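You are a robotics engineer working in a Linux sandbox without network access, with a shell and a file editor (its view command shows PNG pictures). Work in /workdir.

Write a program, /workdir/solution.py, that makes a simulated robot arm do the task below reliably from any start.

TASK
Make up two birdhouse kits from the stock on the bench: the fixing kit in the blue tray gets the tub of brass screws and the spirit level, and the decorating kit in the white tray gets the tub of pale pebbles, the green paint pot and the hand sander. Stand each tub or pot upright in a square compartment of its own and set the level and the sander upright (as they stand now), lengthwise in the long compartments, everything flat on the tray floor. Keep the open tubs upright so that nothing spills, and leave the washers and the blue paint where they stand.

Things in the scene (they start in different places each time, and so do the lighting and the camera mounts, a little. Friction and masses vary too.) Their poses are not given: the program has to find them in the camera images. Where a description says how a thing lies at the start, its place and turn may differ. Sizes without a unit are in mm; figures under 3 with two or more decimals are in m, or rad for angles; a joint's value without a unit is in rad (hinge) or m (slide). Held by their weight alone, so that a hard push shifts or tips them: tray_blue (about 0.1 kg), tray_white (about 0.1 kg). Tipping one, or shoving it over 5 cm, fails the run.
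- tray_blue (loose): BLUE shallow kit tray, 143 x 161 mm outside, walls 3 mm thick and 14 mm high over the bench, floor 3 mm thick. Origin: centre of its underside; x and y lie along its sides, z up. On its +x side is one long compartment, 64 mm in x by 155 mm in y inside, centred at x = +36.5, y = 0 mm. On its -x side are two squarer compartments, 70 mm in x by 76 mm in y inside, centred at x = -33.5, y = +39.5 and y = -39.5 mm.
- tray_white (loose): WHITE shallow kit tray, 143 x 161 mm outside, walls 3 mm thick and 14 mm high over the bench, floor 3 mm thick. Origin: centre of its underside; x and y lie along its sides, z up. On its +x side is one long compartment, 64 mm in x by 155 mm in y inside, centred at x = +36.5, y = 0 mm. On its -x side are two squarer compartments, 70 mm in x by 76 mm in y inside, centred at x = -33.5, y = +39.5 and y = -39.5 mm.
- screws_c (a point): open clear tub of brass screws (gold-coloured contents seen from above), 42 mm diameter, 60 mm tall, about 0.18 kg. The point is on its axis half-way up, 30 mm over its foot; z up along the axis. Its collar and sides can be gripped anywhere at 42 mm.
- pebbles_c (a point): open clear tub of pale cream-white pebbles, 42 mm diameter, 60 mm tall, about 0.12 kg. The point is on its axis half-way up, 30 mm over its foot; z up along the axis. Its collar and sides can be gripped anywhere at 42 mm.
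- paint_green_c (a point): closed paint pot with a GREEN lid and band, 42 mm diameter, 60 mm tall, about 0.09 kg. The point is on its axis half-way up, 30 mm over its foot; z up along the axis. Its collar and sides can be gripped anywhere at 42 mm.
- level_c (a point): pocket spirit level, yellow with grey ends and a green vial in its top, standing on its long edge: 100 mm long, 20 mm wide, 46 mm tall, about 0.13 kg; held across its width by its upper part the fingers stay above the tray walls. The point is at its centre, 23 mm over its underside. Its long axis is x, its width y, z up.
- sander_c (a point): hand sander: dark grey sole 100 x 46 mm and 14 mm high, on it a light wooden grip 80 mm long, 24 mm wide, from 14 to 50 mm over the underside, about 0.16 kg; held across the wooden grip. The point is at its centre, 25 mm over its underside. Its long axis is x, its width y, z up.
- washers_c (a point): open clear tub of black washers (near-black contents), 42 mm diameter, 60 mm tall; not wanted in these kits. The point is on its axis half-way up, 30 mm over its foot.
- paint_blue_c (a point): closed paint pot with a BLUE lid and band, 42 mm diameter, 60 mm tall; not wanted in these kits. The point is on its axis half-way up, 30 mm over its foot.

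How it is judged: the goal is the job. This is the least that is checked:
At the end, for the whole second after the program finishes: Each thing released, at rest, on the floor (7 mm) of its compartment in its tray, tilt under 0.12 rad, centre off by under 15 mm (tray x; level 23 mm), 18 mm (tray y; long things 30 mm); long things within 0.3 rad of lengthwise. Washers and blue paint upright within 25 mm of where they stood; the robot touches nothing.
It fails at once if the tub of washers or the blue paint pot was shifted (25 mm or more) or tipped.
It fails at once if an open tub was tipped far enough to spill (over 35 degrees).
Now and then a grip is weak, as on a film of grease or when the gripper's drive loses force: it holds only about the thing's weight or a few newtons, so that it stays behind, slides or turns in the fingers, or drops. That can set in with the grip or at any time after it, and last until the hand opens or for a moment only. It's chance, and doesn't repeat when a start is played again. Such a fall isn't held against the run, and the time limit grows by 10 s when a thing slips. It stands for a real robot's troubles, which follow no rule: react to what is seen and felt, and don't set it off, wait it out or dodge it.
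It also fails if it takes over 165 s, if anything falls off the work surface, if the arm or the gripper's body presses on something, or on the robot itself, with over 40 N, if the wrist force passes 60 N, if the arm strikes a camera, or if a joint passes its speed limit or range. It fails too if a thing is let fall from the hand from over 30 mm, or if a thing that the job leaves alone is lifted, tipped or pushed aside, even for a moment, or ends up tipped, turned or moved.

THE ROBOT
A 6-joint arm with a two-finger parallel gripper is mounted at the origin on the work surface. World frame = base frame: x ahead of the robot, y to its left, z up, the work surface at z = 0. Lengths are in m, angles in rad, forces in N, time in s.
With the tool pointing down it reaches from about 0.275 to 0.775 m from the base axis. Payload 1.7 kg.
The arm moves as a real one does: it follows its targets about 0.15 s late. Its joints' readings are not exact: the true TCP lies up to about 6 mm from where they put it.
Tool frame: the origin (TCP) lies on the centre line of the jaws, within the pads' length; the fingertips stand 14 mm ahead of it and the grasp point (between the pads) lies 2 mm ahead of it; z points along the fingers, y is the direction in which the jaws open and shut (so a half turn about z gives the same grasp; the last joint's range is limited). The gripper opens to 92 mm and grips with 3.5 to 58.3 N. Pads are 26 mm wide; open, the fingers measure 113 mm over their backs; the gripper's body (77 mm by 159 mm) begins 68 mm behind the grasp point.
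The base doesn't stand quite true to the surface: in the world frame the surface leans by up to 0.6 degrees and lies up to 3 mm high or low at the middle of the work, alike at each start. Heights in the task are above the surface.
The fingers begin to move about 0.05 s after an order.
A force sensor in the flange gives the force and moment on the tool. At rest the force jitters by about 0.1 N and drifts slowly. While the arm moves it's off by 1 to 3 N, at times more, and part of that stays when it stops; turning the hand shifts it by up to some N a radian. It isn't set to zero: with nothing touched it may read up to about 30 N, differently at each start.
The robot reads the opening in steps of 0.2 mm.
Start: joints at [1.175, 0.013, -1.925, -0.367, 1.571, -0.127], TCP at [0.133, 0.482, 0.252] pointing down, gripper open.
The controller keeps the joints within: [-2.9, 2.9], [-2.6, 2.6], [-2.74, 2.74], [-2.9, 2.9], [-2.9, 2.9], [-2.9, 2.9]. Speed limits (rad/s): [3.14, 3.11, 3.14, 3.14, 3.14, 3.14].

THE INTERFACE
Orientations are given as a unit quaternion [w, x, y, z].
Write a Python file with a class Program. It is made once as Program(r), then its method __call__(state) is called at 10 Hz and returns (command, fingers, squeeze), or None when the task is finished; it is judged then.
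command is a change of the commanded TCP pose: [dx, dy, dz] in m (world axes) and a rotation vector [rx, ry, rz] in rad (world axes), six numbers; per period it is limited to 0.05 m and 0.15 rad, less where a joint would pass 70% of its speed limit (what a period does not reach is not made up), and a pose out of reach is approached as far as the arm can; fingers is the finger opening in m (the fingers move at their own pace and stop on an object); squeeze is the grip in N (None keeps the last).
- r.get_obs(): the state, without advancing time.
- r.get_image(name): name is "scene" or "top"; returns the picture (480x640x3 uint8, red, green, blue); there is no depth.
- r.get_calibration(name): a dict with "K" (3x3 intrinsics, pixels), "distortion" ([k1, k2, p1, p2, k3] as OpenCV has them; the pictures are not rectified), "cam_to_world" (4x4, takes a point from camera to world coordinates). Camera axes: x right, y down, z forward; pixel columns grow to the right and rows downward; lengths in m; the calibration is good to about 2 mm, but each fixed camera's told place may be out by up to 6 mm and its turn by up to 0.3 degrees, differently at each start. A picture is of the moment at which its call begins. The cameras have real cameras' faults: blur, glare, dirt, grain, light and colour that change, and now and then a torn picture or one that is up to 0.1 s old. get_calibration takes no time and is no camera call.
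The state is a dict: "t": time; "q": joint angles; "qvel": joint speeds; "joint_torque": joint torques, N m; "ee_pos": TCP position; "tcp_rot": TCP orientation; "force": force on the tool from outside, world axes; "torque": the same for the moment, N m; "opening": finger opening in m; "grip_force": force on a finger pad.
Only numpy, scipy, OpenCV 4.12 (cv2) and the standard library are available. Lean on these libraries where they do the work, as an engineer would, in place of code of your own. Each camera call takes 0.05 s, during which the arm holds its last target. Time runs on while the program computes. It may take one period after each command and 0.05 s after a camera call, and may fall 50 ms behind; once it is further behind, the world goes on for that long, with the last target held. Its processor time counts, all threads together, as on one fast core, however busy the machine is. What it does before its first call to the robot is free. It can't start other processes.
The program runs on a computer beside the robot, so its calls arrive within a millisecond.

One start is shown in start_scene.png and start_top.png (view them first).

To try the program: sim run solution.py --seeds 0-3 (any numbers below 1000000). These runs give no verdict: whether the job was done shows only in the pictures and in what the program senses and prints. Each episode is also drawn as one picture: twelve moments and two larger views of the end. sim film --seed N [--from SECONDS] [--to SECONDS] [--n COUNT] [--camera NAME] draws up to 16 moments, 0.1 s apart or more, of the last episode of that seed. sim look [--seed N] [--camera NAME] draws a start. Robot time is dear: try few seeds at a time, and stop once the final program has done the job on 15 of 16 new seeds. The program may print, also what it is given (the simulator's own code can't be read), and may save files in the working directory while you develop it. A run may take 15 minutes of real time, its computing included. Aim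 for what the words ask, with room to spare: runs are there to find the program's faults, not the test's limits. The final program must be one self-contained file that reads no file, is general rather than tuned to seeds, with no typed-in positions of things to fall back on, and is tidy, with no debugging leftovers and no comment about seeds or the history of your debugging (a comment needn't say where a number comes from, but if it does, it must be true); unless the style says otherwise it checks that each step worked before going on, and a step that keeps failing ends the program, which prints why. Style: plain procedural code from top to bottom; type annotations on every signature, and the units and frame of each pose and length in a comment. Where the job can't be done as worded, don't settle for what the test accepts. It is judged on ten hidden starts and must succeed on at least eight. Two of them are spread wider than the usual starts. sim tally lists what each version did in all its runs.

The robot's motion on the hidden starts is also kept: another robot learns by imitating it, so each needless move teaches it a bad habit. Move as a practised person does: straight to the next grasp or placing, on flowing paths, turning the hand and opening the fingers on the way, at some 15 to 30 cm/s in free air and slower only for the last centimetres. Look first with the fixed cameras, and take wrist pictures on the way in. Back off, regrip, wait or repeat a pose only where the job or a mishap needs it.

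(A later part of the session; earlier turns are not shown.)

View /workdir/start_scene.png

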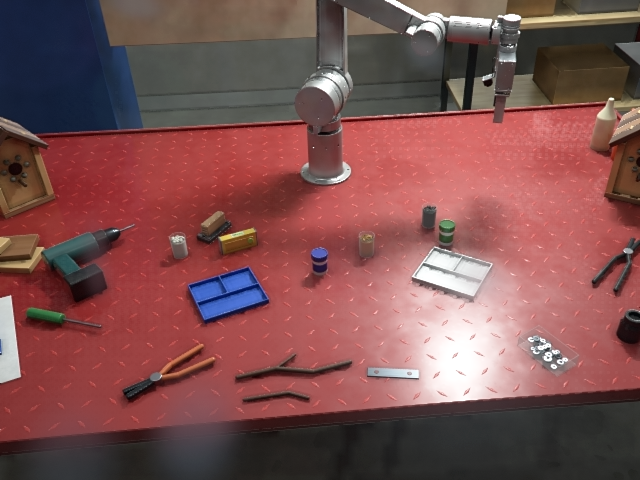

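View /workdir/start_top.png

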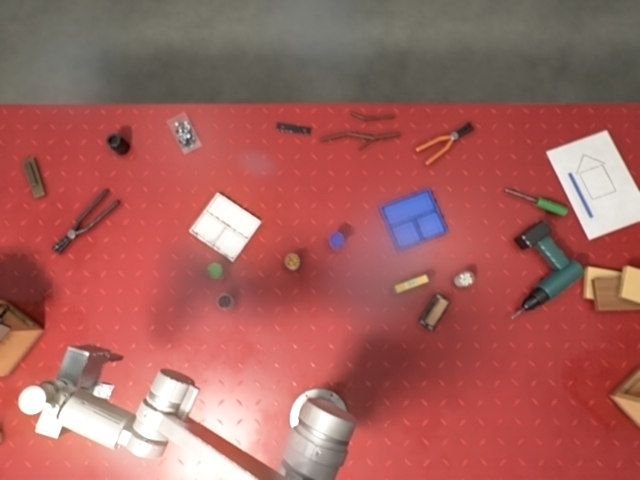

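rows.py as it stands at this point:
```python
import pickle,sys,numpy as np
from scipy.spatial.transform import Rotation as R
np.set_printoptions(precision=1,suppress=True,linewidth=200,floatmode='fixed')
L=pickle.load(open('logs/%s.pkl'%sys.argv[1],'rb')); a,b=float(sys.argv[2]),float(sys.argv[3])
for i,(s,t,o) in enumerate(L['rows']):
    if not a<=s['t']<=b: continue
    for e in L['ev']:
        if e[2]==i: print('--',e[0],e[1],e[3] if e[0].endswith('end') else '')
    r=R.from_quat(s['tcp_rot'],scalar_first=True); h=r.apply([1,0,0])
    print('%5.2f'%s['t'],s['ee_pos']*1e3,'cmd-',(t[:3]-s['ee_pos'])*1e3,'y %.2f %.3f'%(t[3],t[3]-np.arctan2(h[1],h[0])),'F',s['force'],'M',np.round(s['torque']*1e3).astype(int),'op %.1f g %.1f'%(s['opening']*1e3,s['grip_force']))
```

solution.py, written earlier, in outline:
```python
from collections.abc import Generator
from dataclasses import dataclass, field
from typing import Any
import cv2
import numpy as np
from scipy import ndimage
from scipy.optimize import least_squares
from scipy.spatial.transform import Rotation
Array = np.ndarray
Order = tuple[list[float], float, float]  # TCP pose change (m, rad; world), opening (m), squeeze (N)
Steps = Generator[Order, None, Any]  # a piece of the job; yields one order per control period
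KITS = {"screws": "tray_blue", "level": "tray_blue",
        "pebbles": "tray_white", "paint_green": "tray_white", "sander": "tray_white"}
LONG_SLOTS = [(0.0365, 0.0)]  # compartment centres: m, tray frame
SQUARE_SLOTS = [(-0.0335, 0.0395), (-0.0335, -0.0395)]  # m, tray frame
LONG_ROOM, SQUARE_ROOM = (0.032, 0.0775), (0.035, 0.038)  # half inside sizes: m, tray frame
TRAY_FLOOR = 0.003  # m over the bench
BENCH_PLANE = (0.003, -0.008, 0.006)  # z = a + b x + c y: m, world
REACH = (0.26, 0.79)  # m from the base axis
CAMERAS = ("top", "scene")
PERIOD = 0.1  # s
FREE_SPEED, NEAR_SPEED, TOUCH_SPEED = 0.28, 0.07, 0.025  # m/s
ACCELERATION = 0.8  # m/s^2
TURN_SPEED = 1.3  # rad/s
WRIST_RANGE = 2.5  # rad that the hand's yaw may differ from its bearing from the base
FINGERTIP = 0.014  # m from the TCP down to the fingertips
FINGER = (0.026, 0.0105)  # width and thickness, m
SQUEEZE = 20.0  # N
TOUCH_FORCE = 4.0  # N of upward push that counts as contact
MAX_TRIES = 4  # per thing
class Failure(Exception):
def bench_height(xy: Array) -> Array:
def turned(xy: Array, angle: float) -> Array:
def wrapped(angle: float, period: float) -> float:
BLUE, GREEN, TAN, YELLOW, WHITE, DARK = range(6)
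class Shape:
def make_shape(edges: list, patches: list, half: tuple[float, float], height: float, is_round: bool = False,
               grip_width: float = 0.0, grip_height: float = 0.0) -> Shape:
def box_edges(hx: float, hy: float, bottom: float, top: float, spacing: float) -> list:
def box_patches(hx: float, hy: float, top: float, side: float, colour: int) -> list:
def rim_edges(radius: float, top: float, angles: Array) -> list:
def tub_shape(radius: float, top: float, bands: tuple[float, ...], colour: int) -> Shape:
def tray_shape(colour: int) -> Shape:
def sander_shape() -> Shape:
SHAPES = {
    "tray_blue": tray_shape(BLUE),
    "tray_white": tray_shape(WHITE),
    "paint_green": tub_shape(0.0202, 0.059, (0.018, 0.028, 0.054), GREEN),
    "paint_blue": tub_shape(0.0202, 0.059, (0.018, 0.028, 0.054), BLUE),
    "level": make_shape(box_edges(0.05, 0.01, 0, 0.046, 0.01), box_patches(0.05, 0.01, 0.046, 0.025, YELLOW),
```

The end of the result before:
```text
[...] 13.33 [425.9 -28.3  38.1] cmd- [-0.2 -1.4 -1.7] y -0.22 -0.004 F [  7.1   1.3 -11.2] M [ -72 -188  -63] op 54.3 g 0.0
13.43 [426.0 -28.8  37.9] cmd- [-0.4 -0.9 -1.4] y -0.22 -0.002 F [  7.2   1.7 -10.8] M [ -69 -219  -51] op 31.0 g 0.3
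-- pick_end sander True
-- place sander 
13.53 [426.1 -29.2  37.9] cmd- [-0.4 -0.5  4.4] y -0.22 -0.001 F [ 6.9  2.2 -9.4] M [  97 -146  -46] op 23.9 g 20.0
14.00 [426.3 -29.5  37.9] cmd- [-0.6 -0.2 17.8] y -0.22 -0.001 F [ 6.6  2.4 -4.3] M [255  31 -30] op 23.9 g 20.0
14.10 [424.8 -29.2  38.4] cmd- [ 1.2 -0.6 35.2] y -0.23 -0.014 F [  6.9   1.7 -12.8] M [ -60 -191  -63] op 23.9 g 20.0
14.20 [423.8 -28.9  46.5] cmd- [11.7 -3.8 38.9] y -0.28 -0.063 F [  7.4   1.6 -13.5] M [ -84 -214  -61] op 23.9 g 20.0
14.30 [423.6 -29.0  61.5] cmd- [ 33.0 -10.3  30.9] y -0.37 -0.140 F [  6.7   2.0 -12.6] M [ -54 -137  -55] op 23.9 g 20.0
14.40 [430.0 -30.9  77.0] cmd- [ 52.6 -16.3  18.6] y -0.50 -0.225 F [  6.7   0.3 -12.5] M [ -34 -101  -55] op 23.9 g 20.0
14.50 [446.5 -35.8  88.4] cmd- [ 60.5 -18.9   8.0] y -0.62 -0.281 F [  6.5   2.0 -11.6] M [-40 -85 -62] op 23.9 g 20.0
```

```bash
cd /workdir; cat > an.py <<'E'
import pickle,sys,glob
from solution import *
np.set_printoptions(precision=1,suppress=True,linewidth=200,floatmode='fixed')
tiles=[]
for tag in sys.argv[1:]:
    L=pickle.load(open('logs/%s.pkl'%tag,'rb')); print(tag)
    ev=[e for e in L['ev'] if e[0]=='pick']; pj=ev[0][5]
    lk=L['looks']; sets=[lk[i:i+6] for i in range(0,len(lk),6)]
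    Vs=[(s[0][0],[make_view([x[2] for x in s if x[1]==n],L['cal'][n],pj[n]) for n in CAMERAS]) for s in sets]
    for e in L['ev']:
        if e[0]!='place_end' or e[1] not in e[4]: continue
        n=e[1]; slot=e[4][n]; sh=SHAPES[n]
        rows=L['rows'][e[2]-6:e[2]]; k=np.argmax([r[0]['force'][2] for r in rows]); st=rows[k][0]
        ty=slot[3]-np.pi/2
        s='%-12s touch %.1f F %.0f jaw %4.0f ee-slot %s'%(n,(st['ee_pos'][2]-slot[2]-sh.grip_height)*1e3,st['force'][2]-rows[0][0]['force'][2],np.degrees(wrapped(rows[k][1][3]+np.pi/2-ty,np.pi)),turned(st['ee_pos'][:2]-slot[:2],-ty)*1e3)
        later=[v for i,v in Vs if i>=e[2]]
        for V in (later[0],later[-1]):
            s+=' |'
            for vv in([V[0]],[V[1]],V):
                p,sc=refine(vv,sh,slot,.016); s+=' %s %.2f'%(turned(p[:2]-slot[:2],-ty)*1e3,sc)
        print(s,'%.2f'%(p[3]-slot[3]))
    row=[]
    for x in sets[-1][:2]:
        for t in('tray_blue','tray_white'):
            u=np.array(project(pj[x[1]],ev[0][3][t][None,:3]+[0,0,.02]))[:,0]
            row.append(cv2.resize(cv2.getRectSubPix(x[2],(100,84),tuple(u))[...,::-1],None,fx=3.5,fy=3.5,interpolation=cv2.INTER_CUBIC))
    tiles.append(np.hstack(row))
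cv2.imwrite('pics/end.png',np.vstack(tiles))
E
python3 an.py 219500_7787 219503_7788; sim run dbg.py --seeds 2-5
```

```text
219500_7787
screws       touch 1.4 F 14 jaw   17 ee-slot [-0.2  0.2] | [2.8 3.0] 0.84 [-1.7 -1.1] 0.72 [1.5 0.4] 0.76 | [2.8 3.0] 0.83 [-1.7 -1.1] 0.76 [1.5 0.4] 0.77 0.00
level        touch 2.6 F 11 jaw    0 ee-slot [0.7 0.6] | [ 4.5 -4.2] 0.62 [ 4.5 -4.2] 0.84 [ 4.5 -4.2] 0.73 | [ 4.5 -4.2] 0.59 [ 4.4 -4.9] 0.76 [ 4.5 -4.2] 0.67 0.01
sander       touch 2.9 F 7 jaw    0 ee-slot [ 1.1 -0.5] | [-3.3 -6.3] 0.79 [ 5.1 -9.7] 0.80 [-2.0 -9.3] 0.78 | [-3.4 -6.8] 0.77 [-1.6 -9.4] 0.76 [-1.9 -8.8] 0.76 -0.03
pebbles      touch 2.8 F 13 jaw  -55 ee-slot [ 0.9 -0.4] | [-0.6 -4.0] 0.60 [-8.0 -4.5] 0.71 [-4.0 -5.1] 0.63 | [ 0.8 -6.4] 0.68 [-7.5 -4.7] 0.71 [-2.9 -4.9] 0.67 0.00
paint_green  touch 2.3 F 18 jaw  -64 ee-slot [ 0.7 -0.3] | [ 3.5 -6.2] 0.91 [-1.1 -3.9] 0.87 [ 0.0 -3.6] 0.87 | [ 3.5 -6.2] 0.91 [-1.1 -3.9] 0.87 [ 0.0 -3.6] 0.87 0.00
219503_7788
sander       touch 3.2 F 14 jaw    0 ee-slot [1.2 0.4] | [-1.5 -4.7] 0.78 [ 0.3 -2.5] 0.76 [-1.7 -2.7] 0.77 | [-1.6 -4.2] 0.76 [-0.8 -2.1] 0.76 [-0.7 -3.1] 0.76 0.03
screws       touch 2.4 F 9 jaw  -37 ee-slot [ 0.8 -0.3] | [ 0.5 -5.0] 0.87 [-5.0 -0.5] 0.76 [-3.7 -1.3] 0.81 | [-2.3 -3.9] 0.87 [-5.7 -0.7] 0.73 [-3.9 -1.7] 0.79 0.00
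paint_green  touch 1.5 F 21 jaw  -55 ee-slot [1.9 0.6] | [ 5.2 -1.5] 0.86 [ 3.6 -0.6] 0.85 [ 4.1 -1.1] 0.85 | [ 4.1 -1.1] 0.85 [ 3.1 -0.7] 0.76 [ 4.1 -1.1] 0.81 0.00
level        touch 2.9 F 11 jaw    0 ee-slot [ 0.7 -0.6] | [-5.0 -6.3] 0.67 [-3.3 -2.7] 0.94 [-4.5 -3.7] 0.79 | [-5.9 -4.0] 0.68 [-3.0 -4.0] 0.93 [-4.9 -5.2] 0.79 0.02
pebbles      touch 2.4 F 14 jaw   55 ee-slot [0.9 0.4] | [ 1.1 -0.9] 0.58 [-8.5 -0.9] 0.41 [-1.4 -1.2] 0.47 | [ 1.1 -0.9] 0.58 [-8.5 -0.9] 0.41 [-1.4 -1.2] 0.47 0.00
seed 2: ran (33.84 s, 1.64 s of it while the program computed)
  peaks (forces smoothed over 0.04 s; joint_speed as a share of its limit): {'wrist_N': 22.29, 'joint_speed': 0.43}
  printed:
    log 219606_13577
seed 3: ran (34.38 s, 1.68 s of it while the program computed)
  peaks (forces smoothed over 0.04 s; joint_speed as a share of its limit): {'wrist_N': 14.13, 'joint_speed': 0.51}
  printed:
    log 219605_13582
seed 4: ran (32.02 s, 1.52 s of it while the program computed)
  peaks (forces smoothed over 0.04 s; joint_speed as a share of its limit): {'wrist_N': 18.96, 'joint_speed': 0.49}
  printed:
    log 219605_13580
seed 5: ran (33.5 s, 1.3 s of it while the program computed)
  peaks (forces smoothed over 0.04 s; joint_speed as a share of its limit): {'wrist_N': 16.38, 'joint_speed': 0.51}
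  printed:
    log 219606_13581
seed 2 drawn, picture: /workdir/pics/film_22_2.png
seed 3 drawn, picture: /workdir/pics/film_22_3.png
seed 4 drawn, picture: /workdir/pics/film_22_4.png
seed 5 drawn, picture: /workdir/pics/film_22_5.png
4 run
```

```bash
cd /workdir; python3 an.py 219500_7787 219503_7788 219606_13577 219605_13582 219605_13580 219606_13581 | tail -24
cat > g.py <<'E'
import pickle,sys,numpy as np
for tag in sys.argv[1:]:
    L=pickle.load(open('logs/%s.pkl'%tag,'rb'))
    ev=L['ev']
    for a,b in zip(ev,ev[1:]):
        if a[0]=='place':
            R=L['rows'][a[2]:b[2]-2]
            g=[r[0]['grip_force'] for r in R]; o=[r[0]['opening']*1e3 for r in R]
            print(tag,a[1],'t %.1f'%R[0][0]['t'],'grip %.1f-%.1f open %.1f-%.1f'%(min(g),max(g),min(o),max(o)))
E
python3 g.py 219500_7787 219503_7788 219606_13577 219605_13582 219605_13580 219606_13581
```

View /workdir/pics/end.png

```text
219606_13577
paint_green  touch 1.5 F 24 jaw   15 ee-slot [1.8 0.5] | [ 1.1 -2.8] 0.90 [-3.6 -2.7] 0.86 [ 0.5 -0.9] 0.87 | [ 1.3 -2.2] 0.89 [-2.5 -2.6] 0.89 [-0.6 -0.9] 0.88 0.00
sander       touch 2.3 F 16 jaw    0 ee-slot [0.7 0.1] | [-1.9 -1.7] 0.75 [ 6.8 -0.7] 0.73 [-1.0 -2.3] 0.69 | [-1.9 -1.7] 0.79 [ 6.8 -0.7] 0.71 [-1.0 -2.3] 0.71 0.00
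screws       touch 2.1 F 16 jaw   -2 ee-slot [0.5 0.4] | [3.7 2.6] 0.87 [-2.4 -1.9] 0.80 [3.5 1.9] 0.81 | [-17.2   5.6] 0.27 [-7.8 -2.4] 0.80 [-6.2 -1.1] 0.47 0.00
pebbles      touch 1.0 F 20 jaw  -55 ee-slot [1.5 0.4] | [ 3.3 -5.6] 0.70 [-4.4 -8.4] 0.73 [-1.8 -6.8] 0.69 | [ 3.3 -5.6] 0.70 [-4.4 -8.4] 0.73 [-1.8 -6.8] 0.69 0.00
level        touch 2.1 F 14 jaw    0 ee-slot [0.3 0.6] | [ 3.2 -1.7] 0.73 [ 3.2 -2.8] 0.84 [ 4.3 -2.8] 0.78 | [ 3.2 -1.7] 0.73 [ 3.2 -2.8] 0.84 [ 4.3 -2.8] 0.78 -0.01
219605_13582
screws       touch 2.1 F 20 jaw  -21 ee-slot [0.7 0.0] | [ 0.9 -1.1] 0.91 [-8.2 -1.1] 0.89 [-1.6 -0.8] 0.88 | [-0.2 -1.5] 0.91 [-11.6  -0.3] 0.80 [-1.6 -0.8] 0.83 0.00
pebbles      touch 2.4 F 15 jaw    8 ee-slot [0.7 0.5] | [0.9 0.4] 0.49 [-3.4 -0.9] 0.66 [-1.5 -1.7] 0.57 | [-6.8  5.8] 0.43 [-3.4 -0.9] 0.65 [-5.2 -0.6] 0.53 0.00
paint_green  touch 2.3 F 15 jaw    8 ee-slot [0.6 0.5] | [3.8 2.7] 0.80 [-0.7 -0.9] 0.82 [ 2.4 -0.6] 0.79 | [3.6 4.3] 0.81 [-0.8 -2.0] 0.82 [1.2 1.0] 0.79 0.00
level        touch 2.0 F 9 jaw    0 ee-slot [ 0.4 -0.1] | [-1.9 -3.8] 0.77 [-0.5 -4.5] 0.89 [-2.0 -4.3] 0.83 | [-2.0 -4.3] 0.77 [-0.5 -4.5] 0.89 [-2.0 -4.3] 0.83 0.00
sander       touch 2.5 F 16 jaw    0 ee-slot [0.7 0.5] | [ 0.4 -3.6] 0.81 [10.6 -2.0] 0.63 [ 1.6 -2.6] 0.70 | [ 0.4 -3.6] 0.81 [10.6 -2.0] 0.63 [ 1.6 -2.6] 0.70 0.02
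219605_13580
level        touch 3.5 F 12 jaw    0 ee-slot [1.2 0.5] | [ 4.4 -5.0] 0.72 [ 1.6 -7.1] 0.91 [ 2.2 -6.2] 0.81 | [ 3.6 -6.6] 0.86 [ 1.8 -7.5] 0.90 [ 2.9 -6.4] 0.86 -0.02
sander       touch 2.2 F 11 jaw    0 ee-slot [0.6 0.1] | [-4.7 -5.7] 0.73 [-0.7 -6.2] 0.87 [-1.4 -5.9] 0.79 | [-5.1 -4.8] 0.73 [-0.3 -6.0] 0.85 [-1.9 -4.6] 0.77 -0.03
paint_green  touch 6.2 F 17 jaw  -55 ee-slot [ 1.3 -0.2] | [ 3.4 -3.0] 0.78 [-1.6 -6.6] 0.81 [ 0.3 -4.7] 0.77 | [ 4.4 -1.5] 0.82 [ 0.0 -5.4] 0.68 [ 2.0 -3.5] 0.73 0.00
pebbles      touch 2.7 F 14 jaw  -83 ee-slot [0.9 0.1] | [ 6.2 -7.2] 0.68 [ 6.1 -4.5] 0.39 [ 5.4 -5.4] 0.53 | [ 6.2 -7.2] 0.67 [ 3.4 -5.6] 0.38 [ 5.4 -5.4] 0.52 0.00
screws       touch 2.9 F 6 jaw  -76 ee-slot [0.6 1.0] | [ 5.9 -1.4] 0.86 [-0.0 -6.3] 0.77 [ 2.4 -4.4] 0.78 | [ 5.9 -1.4] 0.86 [-0.0 -6.3] 0.77 [ 2.4 -4.4] 0.78 0.00
219606_13581
paint_green  touch 3.2 F 13 jaw   16 ee-slot [1.0 0.9] | [5.3 3.8] 0.73 [ 1.5 -1.5] 0.91 [ 2.7 -0.7] 0.80 | [5.3 0.9] 0.84 [ 0.6 -2.0] 0.91 [ 2.7 -0.7] 0.86 0.00
pebbles      touch 1.9 F 14 jaw   16 ee-slot [0.2 0.5] | [ 3.6 -0.2] 0.49 [-1.9 -1.7] 0.72 [-0.6 -0.9] 0.59 | [2.8 1.1] 0.52 [-2.3 -2.0] 0.68 [ 1.5 -1.5] 0.58 0.00
sander       touch 1.8 F 6 jaw    0 ee-slot [0.3 0.3] | [-0.4 -9.0] 0.70 [10.9 -4.5] 0.72 [ 4.4 -7.3] 0.66 | [-0.4 -9.0] 0.70 [ 9.1 -4.5] 0.71 [ 3.4 -6.7] 0.67 0.00
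level        touch 2.6 F 9 jaw    0 ee-slot [0.7 0.4] | [ -1.4 -10.2] 0.75 [ 0.9 -9.1] 0.92 [-0.6 -9.5] 0.83 | [ -0.3 -10.4] 0.74 [ 0.7 -8.6] 0.93 [ 0.9 -9.1] 0.83 -0.01
screws       touch 1.6 F 7 jaw    0 ee-slot [0.1 0.1] | [1.4 0.4] 0.85 [-5.8 -1.6] 0.80 [-3.5 -0.4] 0.81 | [1.4 0.4] 0.85 [-5.8 -1.6] 0.80 [-3.5 -0.4] 0.81 0.00
219500_7787 screws t 3.4 grip 20.0-20.0 open 41.6-41.6
219500_7787 level t 8.1 grip 20.0-20.0 open 20.0-20.0
219500_7787 sander t 13.5 grip 20.0-20.0 open 23.9-23.9
219500_7787 pebbles t 18.6 grip 20.0-20.0 open 41.6-41.6
219500_7787 paint_green t 23.9 grip 20.0-20.0 open 41.6-41.6
219503_7788 sander t 3.4 grip 19.9-20.0 open 23.9-23.9
219503_7788 screws t 9.0 grip 20.0-20.0 open 41.6-41.6
219503_7788 paint_green t 14.8 grip 20.0-20.0 open 41.6-41.6
219503_7788 level t 21.4 grip 20.0-20.0 open 20.0-20.0
219503_7788 pebbles t 27.1 grip 20.0-20.0 open 41.6-41.6
219606_13577 paint_green t 4.1 grip 20.0-20.0 open 41.6-41.6
219606_13577 sander t 10.0 grip 20.0-20.0 open 23.9-23.9
219606_13577 screws t 14.8 grip 20.0-20.0 open 41.6-41.6
219606_13577 pebbles t 20.7 grip 20.0-20.0 open 41.6-41.6
219606_13577 level t 27.4 grip 19.9-19.9 open 20.0-20.0
219605_13582 screws t 3.6 grip 20.0-20.0 open 41.6-41.6
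219605_13582 pebbles t 9.7 grip 20.0-20.0 open 41.6-41.6
219605_13582 paint_green t 15.4 grip 20.0-20.0 open 41.6-41.6
219605_13582 level t 21.1 grip 20.0-20.0 open 20.0-20.0
219605_13582 sander t 26.6 grip 19.9-20.0 open 23.9-23.9
219605_13580 level t 3.7 grip 19.9-19.9 open 20.0-20.0
219605_13580 sander t 9.9 grip 19.9-19.9 open 23.9-23.9
219605_13580 paint_green t 14.8 grip 7.0-20.0 open 41.6-41.7
219605_13580 pebbles t 19.8 grip 20.0-20.0 open 41.6-41.6
219605_13580 screws t 25.9 grip 20.0-20.0 open 41.6-41.6
219606_13581 paint_green t 3.2 grip 20.0-20.0 open 41.6-41.6
219606_13581 pebbles t 8.6 grip 20.0-20.0 open 41.6-41.6
219606_13581 sander t 14.0 grip 19.9-20.0 open 23.9-23.9
219606_13581 level t 20.5 grip 20.0-20.0 open 20.0-20.0
219606_13581 screws t 27.4 grip 20.0-20.0 open 41.6-41.6
```

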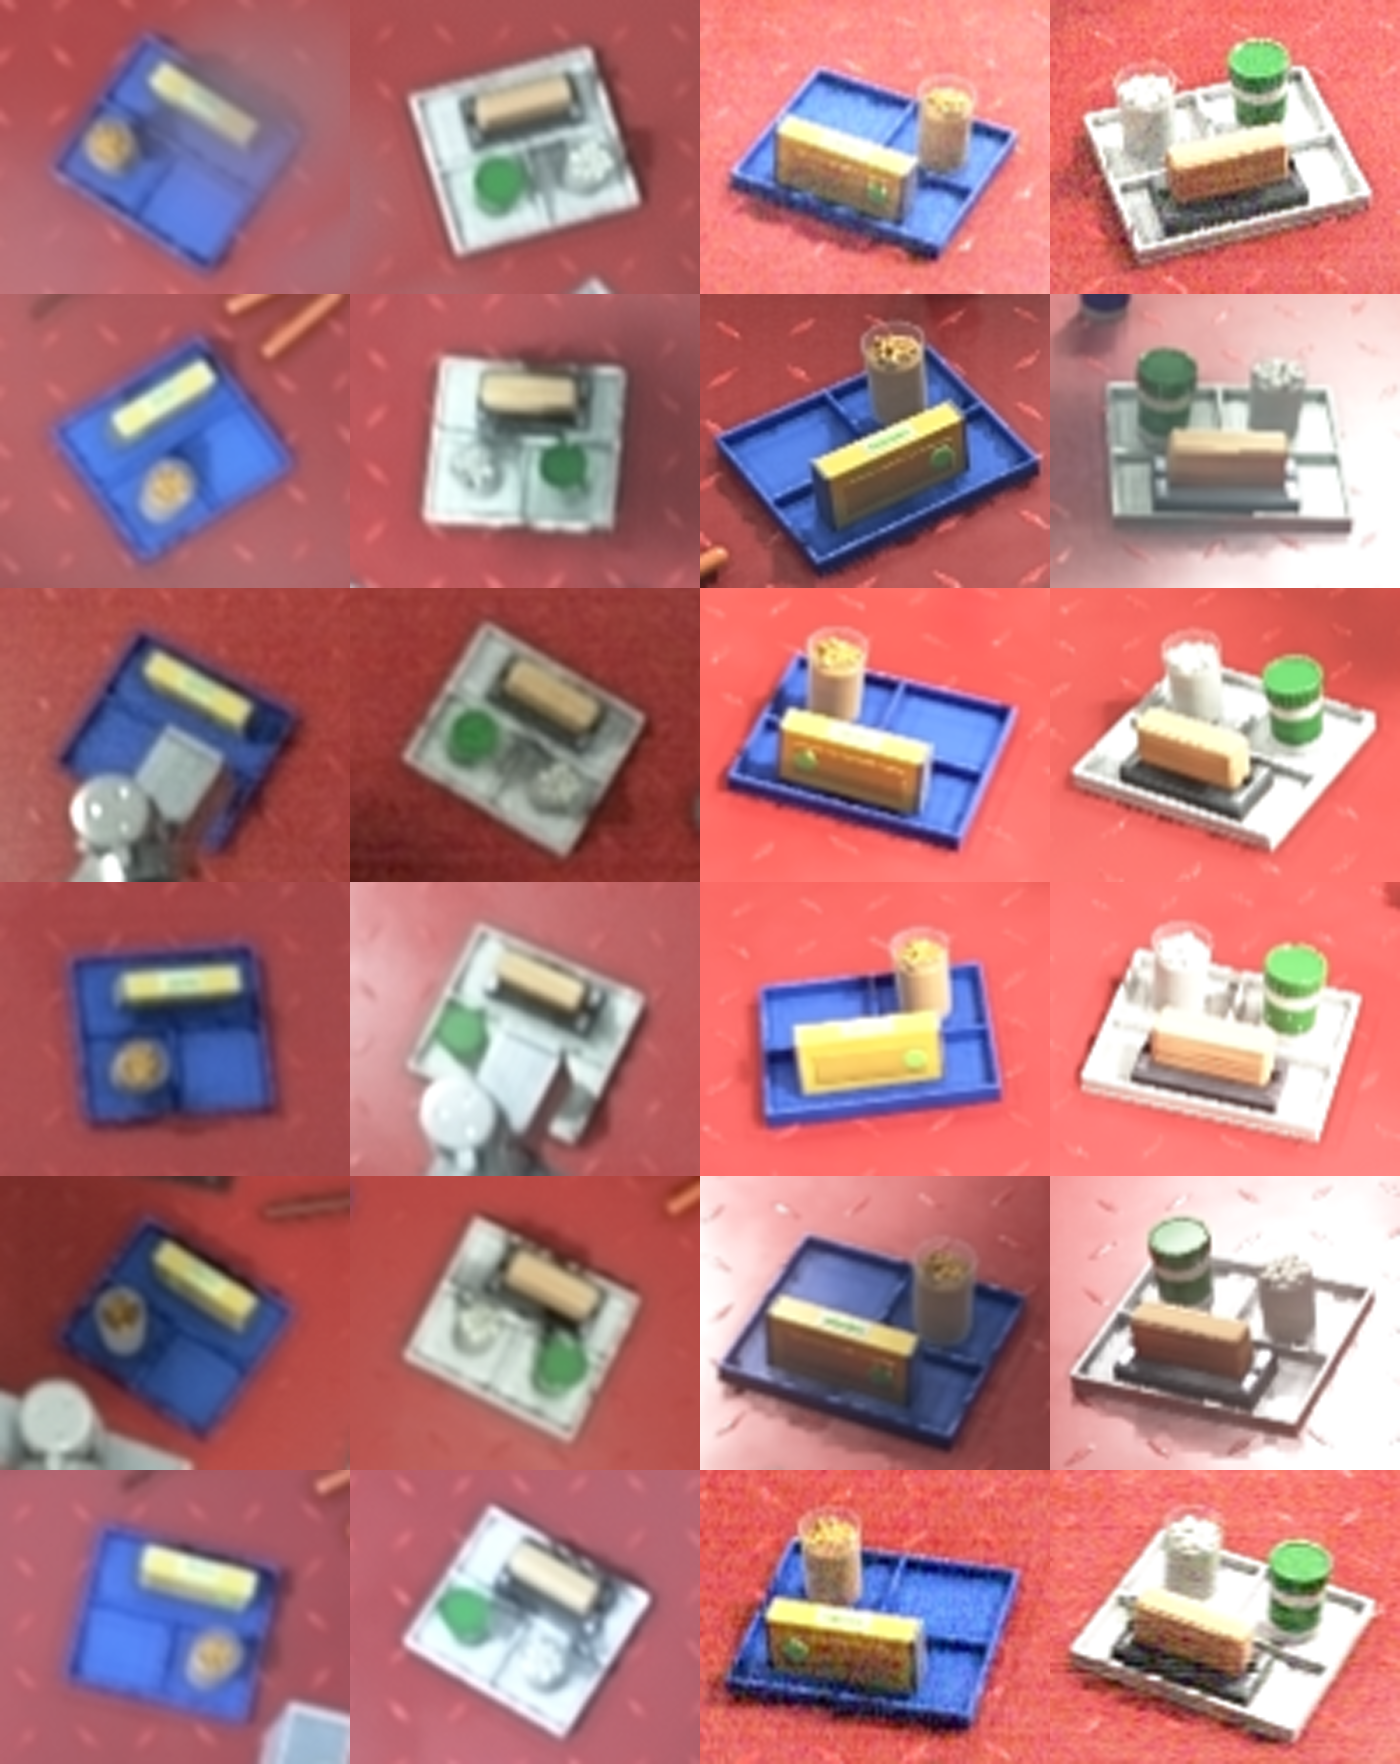

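```bash
cd /workdir; python3 rows.py 219605_13580 14.4 18; sim tally
```

```text
14.42 [ 404.3 -270.8   44.3] cmd- [-1.0 -0.1 -9.1] y 1.19 0.001 F [-7.4 -0.5 -2.1] M [  8 244 -95] op 78.0 g 0.0
14.52 [ 404.2 -270.8   39.7] cmd- [-0.9 -0.1 -4.6] y 1.19 0.000 F [-8.0 -0.7 -1.6] M [ 18 251 -92] op 78.0 g 0.0
14.62 [ 403.7 -270.7   37.1] cmd- [-0.4 -0.2 -1.9] y 1.19 0.000 F [-7.9 -0.5 -1.8] M [ 14 242 -86] op 72.3 g 0.0
14.72 [ 403.7 -270.9   36.7] cmd- [-0.4 -0.0 -1.6] y 1.19 0.000 F [-7.8 -0.3 -2.2] M [  1 250 -94] op 49.0 g 0.0
-- pick_end paint_green True
-- place paint_green 
14.82 [ 403.8 -271.0   36.8] cmd- [-0.5  0.1  4.1] y 1.19 0.000 F [-8.5  0.2  0.4] M [ 183  429 -106] op 41.6 g 20.0
15.28 [ 403.9 -271.1   36.8] cmd- [-0.6  0.2 17.5] y 1.19 0.000 F [-9.6  0.6  5.1] M [368 705 -85] op 41.6 g 20.0
15.38 [ 402.9 -270.2   37.1] cmd- [ 0.4 -0.7 38.0] y 1.19 0.000 F [-7.7 -0.7 -3.7] M [-13 250 -87] op 41.6 g 20.0
15.47 [ 401.8 -269.3   45.2] cmd- [ 1.6 -1.6 49.9] y 1.18 -0.010 F [-8.3 -0.1 -4.5] M [  12  262 -105] op 41.6 g 20.0
15.57 [ 401.4 -268.9   61.8] cmd- [10.1  0.0 45.8] y 1.12 -0.066 F [-8.3 -0.4 -3.8] M [   8  245 -100] op 41.6 g 20.0
15.68 [ 401.7 -269.1   81.9] cmd- [30.1  5.4 33.2] y 1.02 -0.156 F [-8.6 -0.7 -2.9] M [ 36 279 -92] op 41.6 g 20.0
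15.78 [ 406.5 -270.4   99.5] cmd- [48.6 12.5 18.8] y 0.89 -0.236 F [-9.1 -1.4 -2.5] M [-40 360 -92] op 41.6 g 20.0
15.88 [ 420.8 -267.8  110.6] cmd- [55.8 15.2  8.7] y 0.77 -0.282 F [-7.8 -1.0 -2.5] M [  7 279 -67] op 41.6 g 20.0
15.97 [ 442.3 -263.5  118.5] cmd- [55.2 16.2  0.9] y 0.64 -0.301 F [-8.6 -0.1 -2.9] M [  22  261 -107] op 41.7 g 7.0
16.07 [ 464.3 -258.2  120.8] cmd- [54.7 16.3 -2.4] y 0.51 -0.306 F [-9.6 -1.0 -3.2] M [ 25 259 -94] op 41.6 g 20.0
16.18 [ 485.3 -252.7  120.7] cmd- [57.1 16.6 -5.4] y 0.39 -0.308 F [-9.5  0.8 -3.8] M [  41  245 -100] op 41.6 g 20.0
16.27 [ 506.7 -247.4  120.0] cmd- [ 56.5  16.5 -12.1] y 0.29 -0.282 F [-8.8  1.0 -3.1] M [ 56 262 -84] op 41.6 g 20.0
16.38 [ 529.3 -242.1  118.3] cmd- [ 42.6  13.4 -22.6] y 0.23 -0.213 F [-9.0  1.6 -3.3] M [  59  236 -101] op 41.6 g 20.0
16.48 [ 551.1 -237.1  113.4] cmd- [ 20.8   8.5 -36.5] y 0.23 -0.113 F [-8.8  1.6 -1.9] M [ 74 160 -84] op 41.6 g 20.0
16.57 [ 564.7 -233.3  102.6] cmd- [  7.2   4.7 -40.3] y 0.23 -0.042 F [-6.6 -0.2 -3.4] M [ 86 166 -90] op 41.6 g 20.0
16.68 [ 569.4 -231.9   86.8] cmd- [  2.6   3.2 -32.1] y 0.23 -0.011 F [-7.5  0.6 -3.4] M [ 60 230 -65] op 41.6 g 20.0
16.77 [ 570.2 -231.8   71.0] cmd- [  1.7   3.2 -21.6] y 0.23 -0.000 F [-8.0  1.7 -3.1] M [ 57 211 -92] op 41.6 g 20.0
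16.88 [ 570.3 -231.5   59.7] cmd- [  1.7   2.9 -14.6] y 0.23 0.003 F [-8.3  2.1 -3.4] M [ 45 239 -64] op 41.6 g 20.0
16.98 [ 571.0 -230.6   53.2] cmd- [  1.0   1.9 -11.4] y 0.23 0.002 F [-8.0  1.4 -3.1] M [ 74 224 -88] op 41.6 g 20.0
17.07 [ 571.7 -229.7   48.7] cmd- [ 0.3  1.1 -9.7] y 0.23 0.001 F [-7.8  2.0 -2.7] M [ 75 213 -94] op 41.6 g 20.0
17.18 [ 571.9 -229.1   44.7] cmd- [ 0.1  0.5 -8.2] y 0.23 0.001 F [-8.3  1.7 -3.1] M [ 57 225 -95] op 41.6 g 20.0
17.27 [ 573.1 -229.4   43.2] cmd- [-1.1  0.7  0.0] y 0.23 0.000 F [-12.1   3.2  13.4] M [ 745 1079  -31] op 41.6 g 20.0
17.38 [ 573.4 -229.4   41.7] cmd- [-1.4  0.8  1.6] y 0.23 -0.000 F [-7.6  1.8 -1.1] M [ 68 217 -85] op 47.4 g 0.0
-- place_end paint_green True
-- pick pebbles 
17.48 [ 572.0 -228.7   40.0] cmd- [-0.1  0.0  9.0] y 0.23 -0.000 F [-7.5  1.6 -2.6] M [ 62 217 -95] op 56.8 g 0.0
17.57 [ 571.5 -228.4   41.0] cmd- [ 0.4 -0.2 21.2] y 0.23 0.000 F [-7.4  2.1 -2.3] M [ 45 208 -74] op 57.9 g 0.0
17.68 [ 571.3 -228.3   45.2] cmd- [ 0.6 -0.3 35.8] y 0.23 0.000 F [-7.1  1.7 -2.7] M [ 74 204 -73] op 57.9 g 0.0
17.77 [ 571.0 -228.2   55.2] cmd- [-5.1 -4.2 38.8] y 0.23 0.000 F [-6.8  1.8 -2.8] M [ 62 216 -88] op 58.1 g 0.0
17.88 [ 570.6 -227.9   70.9] cmd- [-21.2 -14.9  30.8] y 0.23 0.000 F [-8.6  1.8 -3.5] M [ 70 212 -81] op 63.9 g 0.0
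17.98 [ 569.8 -228.8   88.6] cmd- [-43.0 -28.0  17.0] y 0.23 -0.004 F [-6.7  2.6 -2.4] M [132 124 -85] op 76.1 g 0.0
version 1, grab.py: 2 runs, on seeds 0-1; peak wrist force 0 N, highest fall 0 mm, largest shift of a thing to be left alone 0 mm
version 2, grab.py: 14 runs, on seeds 2-15; peak wrist force 0 N, highest fall 0 mm, largest shift of a thing to be left alone 0 mm
version 3, dbg.py: 6 runs, on seeds 0-5; peak wrist force 22 N, highest fall 0 mm, largest shift of a thing to be left alone 0 mm
The program as it stands hasn't run.
```

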